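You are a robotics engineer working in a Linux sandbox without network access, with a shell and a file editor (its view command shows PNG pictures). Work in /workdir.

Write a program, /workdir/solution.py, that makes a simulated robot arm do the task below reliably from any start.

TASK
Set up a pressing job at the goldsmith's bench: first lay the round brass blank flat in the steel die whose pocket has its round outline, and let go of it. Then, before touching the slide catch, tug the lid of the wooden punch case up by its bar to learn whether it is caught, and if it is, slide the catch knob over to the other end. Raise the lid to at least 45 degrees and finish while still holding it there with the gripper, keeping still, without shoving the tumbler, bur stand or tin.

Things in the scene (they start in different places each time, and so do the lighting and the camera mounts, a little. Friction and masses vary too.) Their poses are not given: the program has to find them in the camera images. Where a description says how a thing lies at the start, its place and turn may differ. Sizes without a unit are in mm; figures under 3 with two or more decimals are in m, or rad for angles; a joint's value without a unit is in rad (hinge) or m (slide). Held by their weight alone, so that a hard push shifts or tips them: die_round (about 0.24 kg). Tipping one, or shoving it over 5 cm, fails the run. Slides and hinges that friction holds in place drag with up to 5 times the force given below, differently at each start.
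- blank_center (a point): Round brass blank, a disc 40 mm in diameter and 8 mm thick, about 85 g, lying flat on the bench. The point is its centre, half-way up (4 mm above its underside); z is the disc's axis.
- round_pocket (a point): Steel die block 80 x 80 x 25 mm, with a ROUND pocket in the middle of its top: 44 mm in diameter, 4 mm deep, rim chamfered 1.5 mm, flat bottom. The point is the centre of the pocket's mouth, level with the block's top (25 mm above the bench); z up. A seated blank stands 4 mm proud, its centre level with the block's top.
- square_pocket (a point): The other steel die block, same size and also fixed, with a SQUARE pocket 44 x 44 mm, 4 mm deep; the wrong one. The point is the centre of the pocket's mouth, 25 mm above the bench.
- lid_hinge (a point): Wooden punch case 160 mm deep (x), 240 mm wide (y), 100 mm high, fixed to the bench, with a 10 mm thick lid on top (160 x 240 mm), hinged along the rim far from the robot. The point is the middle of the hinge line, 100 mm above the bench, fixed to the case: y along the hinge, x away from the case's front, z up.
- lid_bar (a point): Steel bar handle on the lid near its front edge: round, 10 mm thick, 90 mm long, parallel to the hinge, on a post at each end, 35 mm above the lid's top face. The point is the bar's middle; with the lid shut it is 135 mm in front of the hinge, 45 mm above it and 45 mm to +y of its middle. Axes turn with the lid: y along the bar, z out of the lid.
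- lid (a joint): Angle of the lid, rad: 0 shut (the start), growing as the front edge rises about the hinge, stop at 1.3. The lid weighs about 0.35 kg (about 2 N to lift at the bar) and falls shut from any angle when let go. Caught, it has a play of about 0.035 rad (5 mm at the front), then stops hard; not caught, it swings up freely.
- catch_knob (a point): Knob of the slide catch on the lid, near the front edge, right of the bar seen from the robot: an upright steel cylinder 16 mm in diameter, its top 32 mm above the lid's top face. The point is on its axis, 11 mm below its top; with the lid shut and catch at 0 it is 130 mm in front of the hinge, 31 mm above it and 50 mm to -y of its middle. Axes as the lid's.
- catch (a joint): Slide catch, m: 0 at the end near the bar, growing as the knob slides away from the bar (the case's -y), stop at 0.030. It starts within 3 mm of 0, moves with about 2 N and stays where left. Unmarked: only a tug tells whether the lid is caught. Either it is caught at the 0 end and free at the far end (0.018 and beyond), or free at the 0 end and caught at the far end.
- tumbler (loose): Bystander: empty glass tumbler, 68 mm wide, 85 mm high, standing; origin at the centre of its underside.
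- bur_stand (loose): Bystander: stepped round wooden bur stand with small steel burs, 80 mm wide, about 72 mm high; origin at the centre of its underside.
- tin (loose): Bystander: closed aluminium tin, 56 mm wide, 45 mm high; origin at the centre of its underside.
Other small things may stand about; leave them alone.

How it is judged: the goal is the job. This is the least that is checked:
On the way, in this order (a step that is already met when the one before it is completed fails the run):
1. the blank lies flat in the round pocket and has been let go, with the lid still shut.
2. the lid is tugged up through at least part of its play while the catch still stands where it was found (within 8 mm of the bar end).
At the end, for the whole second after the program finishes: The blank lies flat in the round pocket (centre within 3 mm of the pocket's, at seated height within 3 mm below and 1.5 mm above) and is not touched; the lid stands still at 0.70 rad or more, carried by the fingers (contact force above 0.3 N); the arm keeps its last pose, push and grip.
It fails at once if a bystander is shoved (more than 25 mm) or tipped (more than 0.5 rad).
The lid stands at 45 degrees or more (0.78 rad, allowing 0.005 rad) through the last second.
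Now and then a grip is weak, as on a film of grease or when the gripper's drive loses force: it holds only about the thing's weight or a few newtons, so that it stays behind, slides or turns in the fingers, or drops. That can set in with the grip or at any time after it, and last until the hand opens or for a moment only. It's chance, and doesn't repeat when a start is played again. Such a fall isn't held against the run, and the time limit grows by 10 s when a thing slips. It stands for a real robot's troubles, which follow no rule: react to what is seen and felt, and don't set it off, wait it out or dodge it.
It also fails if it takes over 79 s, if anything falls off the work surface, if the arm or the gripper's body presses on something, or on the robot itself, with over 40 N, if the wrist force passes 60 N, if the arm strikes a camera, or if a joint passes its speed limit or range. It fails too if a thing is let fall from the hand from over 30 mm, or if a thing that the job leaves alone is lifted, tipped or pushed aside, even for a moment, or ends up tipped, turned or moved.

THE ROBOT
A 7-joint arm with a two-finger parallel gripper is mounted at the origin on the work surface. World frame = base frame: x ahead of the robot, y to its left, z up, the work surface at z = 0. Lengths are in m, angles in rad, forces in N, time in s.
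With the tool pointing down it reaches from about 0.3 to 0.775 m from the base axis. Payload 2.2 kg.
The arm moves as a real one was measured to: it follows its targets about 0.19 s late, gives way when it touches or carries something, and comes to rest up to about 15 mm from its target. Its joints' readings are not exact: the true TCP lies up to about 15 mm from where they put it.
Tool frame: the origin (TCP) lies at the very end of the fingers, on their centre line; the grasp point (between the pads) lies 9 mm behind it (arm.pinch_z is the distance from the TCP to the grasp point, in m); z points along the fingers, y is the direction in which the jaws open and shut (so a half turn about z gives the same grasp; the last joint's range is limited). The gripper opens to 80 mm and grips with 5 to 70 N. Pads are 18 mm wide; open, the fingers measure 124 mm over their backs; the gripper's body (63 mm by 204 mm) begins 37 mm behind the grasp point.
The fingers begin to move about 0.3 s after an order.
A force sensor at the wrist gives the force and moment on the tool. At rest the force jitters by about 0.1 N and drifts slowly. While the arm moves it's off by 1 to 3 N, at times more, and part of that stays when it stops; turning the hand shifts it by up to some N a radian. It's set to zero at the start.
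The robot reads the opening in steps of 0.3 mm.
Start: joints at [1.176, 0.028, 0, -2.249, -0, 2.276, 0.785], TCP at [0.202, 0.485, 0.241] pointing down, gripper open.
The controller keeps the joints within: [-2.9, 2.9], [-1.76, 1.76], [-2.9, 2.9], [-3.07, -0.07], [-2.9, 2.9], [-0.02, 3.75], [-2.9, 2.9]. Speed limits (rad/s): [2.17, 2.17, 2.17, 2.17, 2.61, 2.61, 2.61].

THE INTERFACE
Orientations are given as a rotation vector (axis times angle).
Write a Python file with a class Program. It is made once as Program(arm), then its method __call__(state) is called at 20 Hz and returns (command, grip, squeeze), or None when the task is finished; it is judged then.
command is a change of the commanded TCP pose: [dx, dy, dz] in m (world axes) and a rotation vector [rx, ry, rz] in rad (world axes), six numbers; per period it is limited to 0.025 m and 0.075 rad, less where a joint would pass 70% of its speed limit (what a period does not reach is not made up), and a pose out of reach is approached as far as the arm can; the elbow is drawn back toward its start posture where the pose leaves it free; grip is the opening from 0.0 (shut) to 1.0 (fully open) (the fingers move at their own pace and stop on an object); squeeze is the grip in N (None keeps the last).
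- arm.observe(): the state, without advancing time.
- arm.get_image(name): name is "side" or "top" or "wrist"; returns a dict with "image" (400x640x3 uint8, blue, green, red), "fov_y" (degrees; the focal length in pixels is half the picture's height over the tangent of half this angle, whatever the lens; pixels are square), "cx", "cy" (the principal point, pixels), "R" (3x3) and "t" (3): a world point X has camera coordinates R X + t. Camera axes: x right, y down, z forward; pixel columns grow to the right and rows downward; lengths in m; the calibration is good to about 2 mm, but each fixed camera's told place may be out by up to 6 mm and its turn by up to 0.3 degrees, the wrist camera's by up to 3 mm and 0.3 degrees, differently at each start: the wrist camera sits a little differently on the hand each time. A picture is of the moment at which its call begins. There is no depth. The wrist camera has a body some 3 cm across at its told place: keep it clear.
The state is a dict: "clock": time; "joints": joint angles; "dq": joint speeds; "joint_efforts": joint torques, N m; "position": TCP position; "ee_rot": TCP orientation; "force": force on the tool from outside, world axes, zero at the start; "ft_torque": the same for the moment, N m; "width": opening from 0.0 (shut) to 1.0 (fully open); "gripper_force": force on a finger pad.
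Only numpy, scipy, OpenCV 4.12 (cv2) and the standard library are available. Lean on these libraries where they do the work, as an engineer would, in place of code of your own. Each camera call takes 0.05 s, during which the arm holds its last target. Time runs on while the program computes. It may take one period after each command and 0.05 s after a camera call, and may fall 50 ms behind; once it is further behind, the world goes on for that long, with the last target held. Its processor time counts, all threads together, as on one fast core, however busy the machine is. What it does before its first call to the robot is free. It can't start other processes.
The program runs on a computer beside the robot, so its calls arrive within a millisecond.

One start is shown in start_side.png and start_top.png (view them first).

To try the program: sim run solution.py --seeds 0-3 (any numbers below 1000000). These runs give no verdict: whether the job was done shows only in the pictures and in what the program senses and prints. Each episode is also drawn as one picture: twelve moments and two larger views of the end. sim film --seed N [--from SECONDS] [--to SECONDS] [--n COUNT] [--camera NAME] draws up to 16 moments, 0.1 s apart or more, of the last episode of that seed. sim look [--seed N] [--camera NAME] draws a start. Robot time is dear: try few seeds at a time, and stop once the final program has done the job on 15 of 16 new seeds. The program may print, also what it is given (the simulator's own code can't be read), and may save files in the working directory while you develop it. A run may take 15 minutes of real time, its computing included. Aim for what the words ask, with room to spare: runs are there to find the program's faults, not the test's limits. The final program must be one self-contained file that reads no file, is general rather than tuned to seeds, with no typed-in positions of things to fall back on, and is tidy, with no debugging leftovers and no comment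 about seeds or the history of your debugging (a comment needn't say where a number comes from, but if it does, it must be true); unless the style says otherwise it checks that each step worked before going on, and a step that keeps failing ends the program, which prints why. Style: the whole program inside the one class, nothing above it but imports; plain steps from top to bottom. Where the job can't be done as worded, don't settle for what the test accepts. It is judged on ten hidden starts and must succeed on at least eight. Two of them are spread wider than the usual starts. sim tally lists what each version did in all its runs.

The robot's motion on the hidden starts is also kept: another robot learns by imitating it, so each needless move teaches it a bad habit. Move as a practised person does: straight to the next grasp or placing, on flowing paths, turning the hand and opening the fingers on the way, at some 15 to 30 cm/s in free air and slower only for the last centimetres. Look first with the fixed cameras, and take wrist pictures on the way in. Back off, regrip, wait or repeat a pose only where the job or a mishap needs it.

View /workdir/start_side.png

View /workdir/start_top.png

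```bash
cd /workdir; ls -la; sim --help; sim run --help; sim look --help; sim film --help; nproc; python3 -V
```

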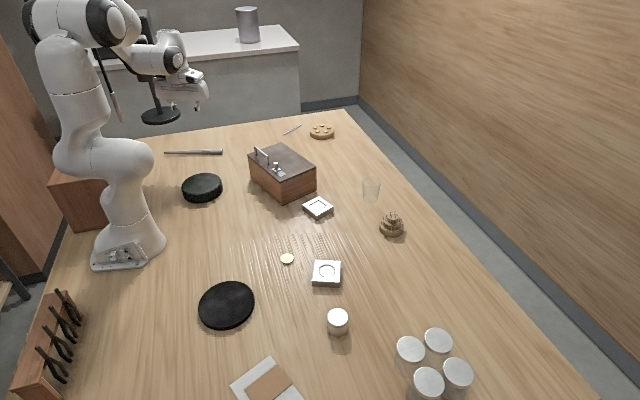

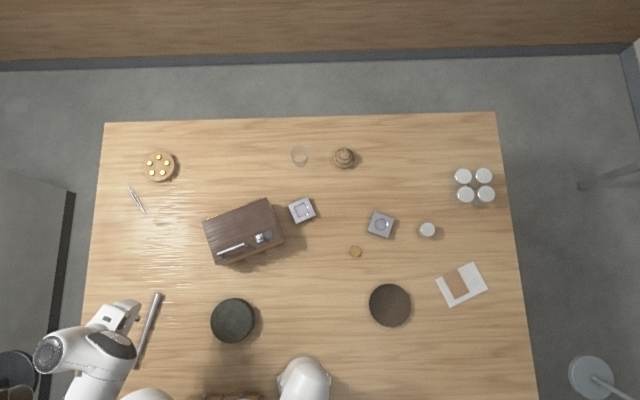

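```text
total 668
drwxr-xr-x  3 agent agent   4096 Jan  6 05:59 .
drwxr-xr-x 23 root  root    4096 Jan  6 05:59 ..
drwxr-xr-x  2 agent agent   4096 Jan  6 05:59 pics
-rw-r--r--  1 agent agent 347049 Jan  1  1970 start_side.png
-rw-r--r--  1 agent agent 322003 Jan  1  1970 start_top.png
usage: sim [-h] {run,look,film,tally} ...

positional arguments:
  {run,look,film,tally}

options:
  -h, --help            show this help message and exit
usage: sim run [-h] [--seeds SEEDS] [--film] program

positional arguments:
  program

options:
  -h, --help     show this help message and exit
  --seeds SEEDS
  --film
usage: sim look [-h] [--seed SEED] [--camera CAMERA]

options:
  -h, --help       show this help message and exit
  --seed SEED
  --camera CAMERA
usage: sim film [-h] [--seed SEED] [--from START] [--to STOP] [--n N]
                [--camera CAMERA]

options:
  -h, --help       show this help message and exit
  --seed SEED
  --from START
  --to STOP
  --n N
  --camera CAMERA
4
Python 3.13.15
```

```bash
cd /workdir; for s in 1 2 3; do sim look --seed $s; done; sim look --seed 1 --camera wrist; ls -la pics; sim tally; python3 -c "import scipy,numpy,cv2;print(scipy.__version__,numpy.__version__,cv2.__version__)"; pip list 2>/dev/null
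```

```text
picture: /workdir/pics/look_1.png
picture: /workdir/pics/look_2.png
picture: /workdir/pics/look_3.png
picture: /workdir/pics/look_4.png
total 1312
drwxr-xr-x 2 agent agent   4096 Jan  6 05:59 .
drwxr-xr-x 3 agent agent   4096 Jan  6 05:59 ..
-rw-r--r-- 1 agent agent 341022 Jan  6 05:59 look_1.png
-rw-r--r-- 1 agent agent 336940 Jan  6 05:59 look_2.png
-rw-r--r-- 1 agent agent 332961 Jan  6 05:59 look_3.png
-rw-r--r-- 1 agent agent 313513 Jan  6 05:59 look_4.png
no runs yet
1.16.1 2.3.5 4.12.0
```

View /workdir/pics/look_1.png

View /workdir/pics/look_2.png

View /workdir/pics/look_4.png

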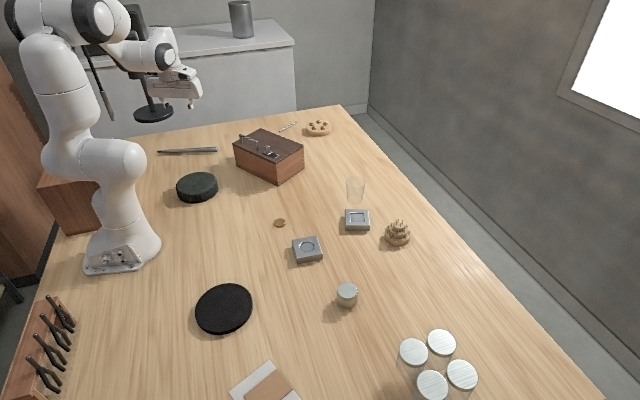

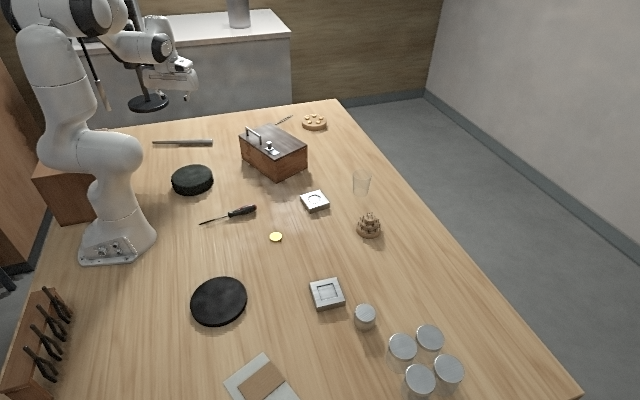

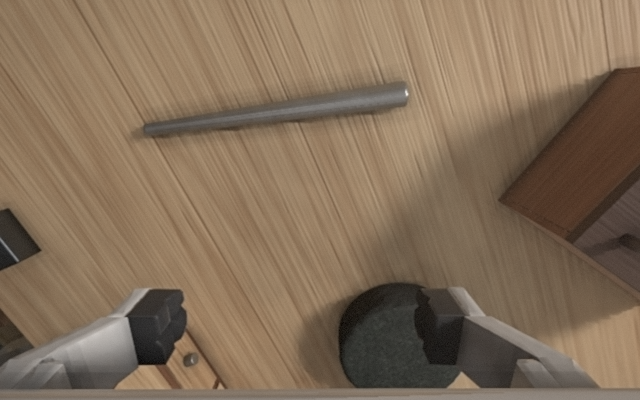

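```bash
cd /workdir; mkdir -p data; cat > cap.py <<'E'
import numpy as np, pickle, os, time
class Program:
    def __init__(s, arm):
        s.arm=arm
    def __call__(s, st):
        d={n:s.arm.get_image(n) for n in ("top","side","wrist")}
        d['st']=st
        fn='/workdir/data/c_%d.pkl'%time.time_ns()
        pickle.dump(d,open(fn,'wb'))
        print(fn)
        if len(os.listdir('/workdir/data'))<2:
            print(st, s.arm.pinch_z, [a for a in dir(s.arm) if a[0]!='_'])
            for n in ("top","side","wrist"): print(n,{k:v for k,v in d[n].items() if k!='image'})
        return None
E
time sim run cap.py --seeds 0; ls data pics
```

```text
seed 0: ran (1.45 s)
  peaks (forces smoothed over 0.04 s; joint_speed as a share of its limit): {'wrist_N': 0.04, 'joint_speed': 0.0}
  printed:
    /workdir/data/c_1799215216378792114.pkl
    {'clock': 0.0, 'joints': array([ 1.17589661e+00,  2.66566557e-02, -1.18691842e-03, -2.24811977e+00,
           -8.64223420e-08,  2.27646440e+00,  7.85406290e-01]), 'dq': array([-0.00282743, -0.00081992, -0.00241622, -0.00036893,  0.00130309,
            0.00430268,  0.0003915 ]), 'joint_efforts': array([  0.15250571, -28.88875768,   0.25261352,  20.6630562 ,
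             0.46541103,   2.20251932,  -0.05360074]), 'position': array([0.20269758, 0.48469762, 0.24197855]), 'ee_rot': array([-2.61434164e+00, -1.74043281e+00, -2.23407323e-03]), 'force': array([0., 0., 0.]), 'ft_torque': array([-0.00190081, -0.00122952, -0.00285913]), 'gripper_force': 0.0, 'width': 0.9994285714285716} 0.0088 ['PlanningError', 'get_image', 'observe', 'pinch_z']
    top {'fov_y': 62.42640188279129, 'cx': 320.38326519832475, 'cy': 207.25708096040012, 'R': array([[-0.02496575, -0.99968574, -0.0022651 ],
           [-0.97687842,  0.0248773 , -0.21234328],
           [ 0.2123329 , -0.00308858, -0.97719251]]), 't': array([-0.0694504 ,  0.59095795,  1.13811221])}
    side {'fov_y': 58.24048485458506, 'cx': 317.333503010045, 'cy': 196.53629612817207, 'R': array([[ 0.95663955, -0.29119733,  0.00670025],
           [-0.17323732, -0.58730941, -0.79060514],
           [ 0.23415722,  0.75516341, -0.61228965]]), 't': array([-0.58057602,  0.13690811,  1.13133768])}
    wrist {'fov_y': 65.95307225483322, 'cx': 319.9530862802902, 'cy': 202.84984790847534, 'R': array([[ 0.92241472, -0.38619886,  0.00123646],
           [-0.36820133, -0.87845357,  0.30454409],
           [-0.11652841, -0.28137122, -0.95249744]]), 't': array([-0.00500222,  0.4608968 ,  0.49950335])}
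1 run
data:
c_1799215216378792114.pkl

pics:
look_1.png
look_2.png
look_3.png
look_4.png

real	0m3.254s
user	0m0.039s
sys	0m0.004s
```

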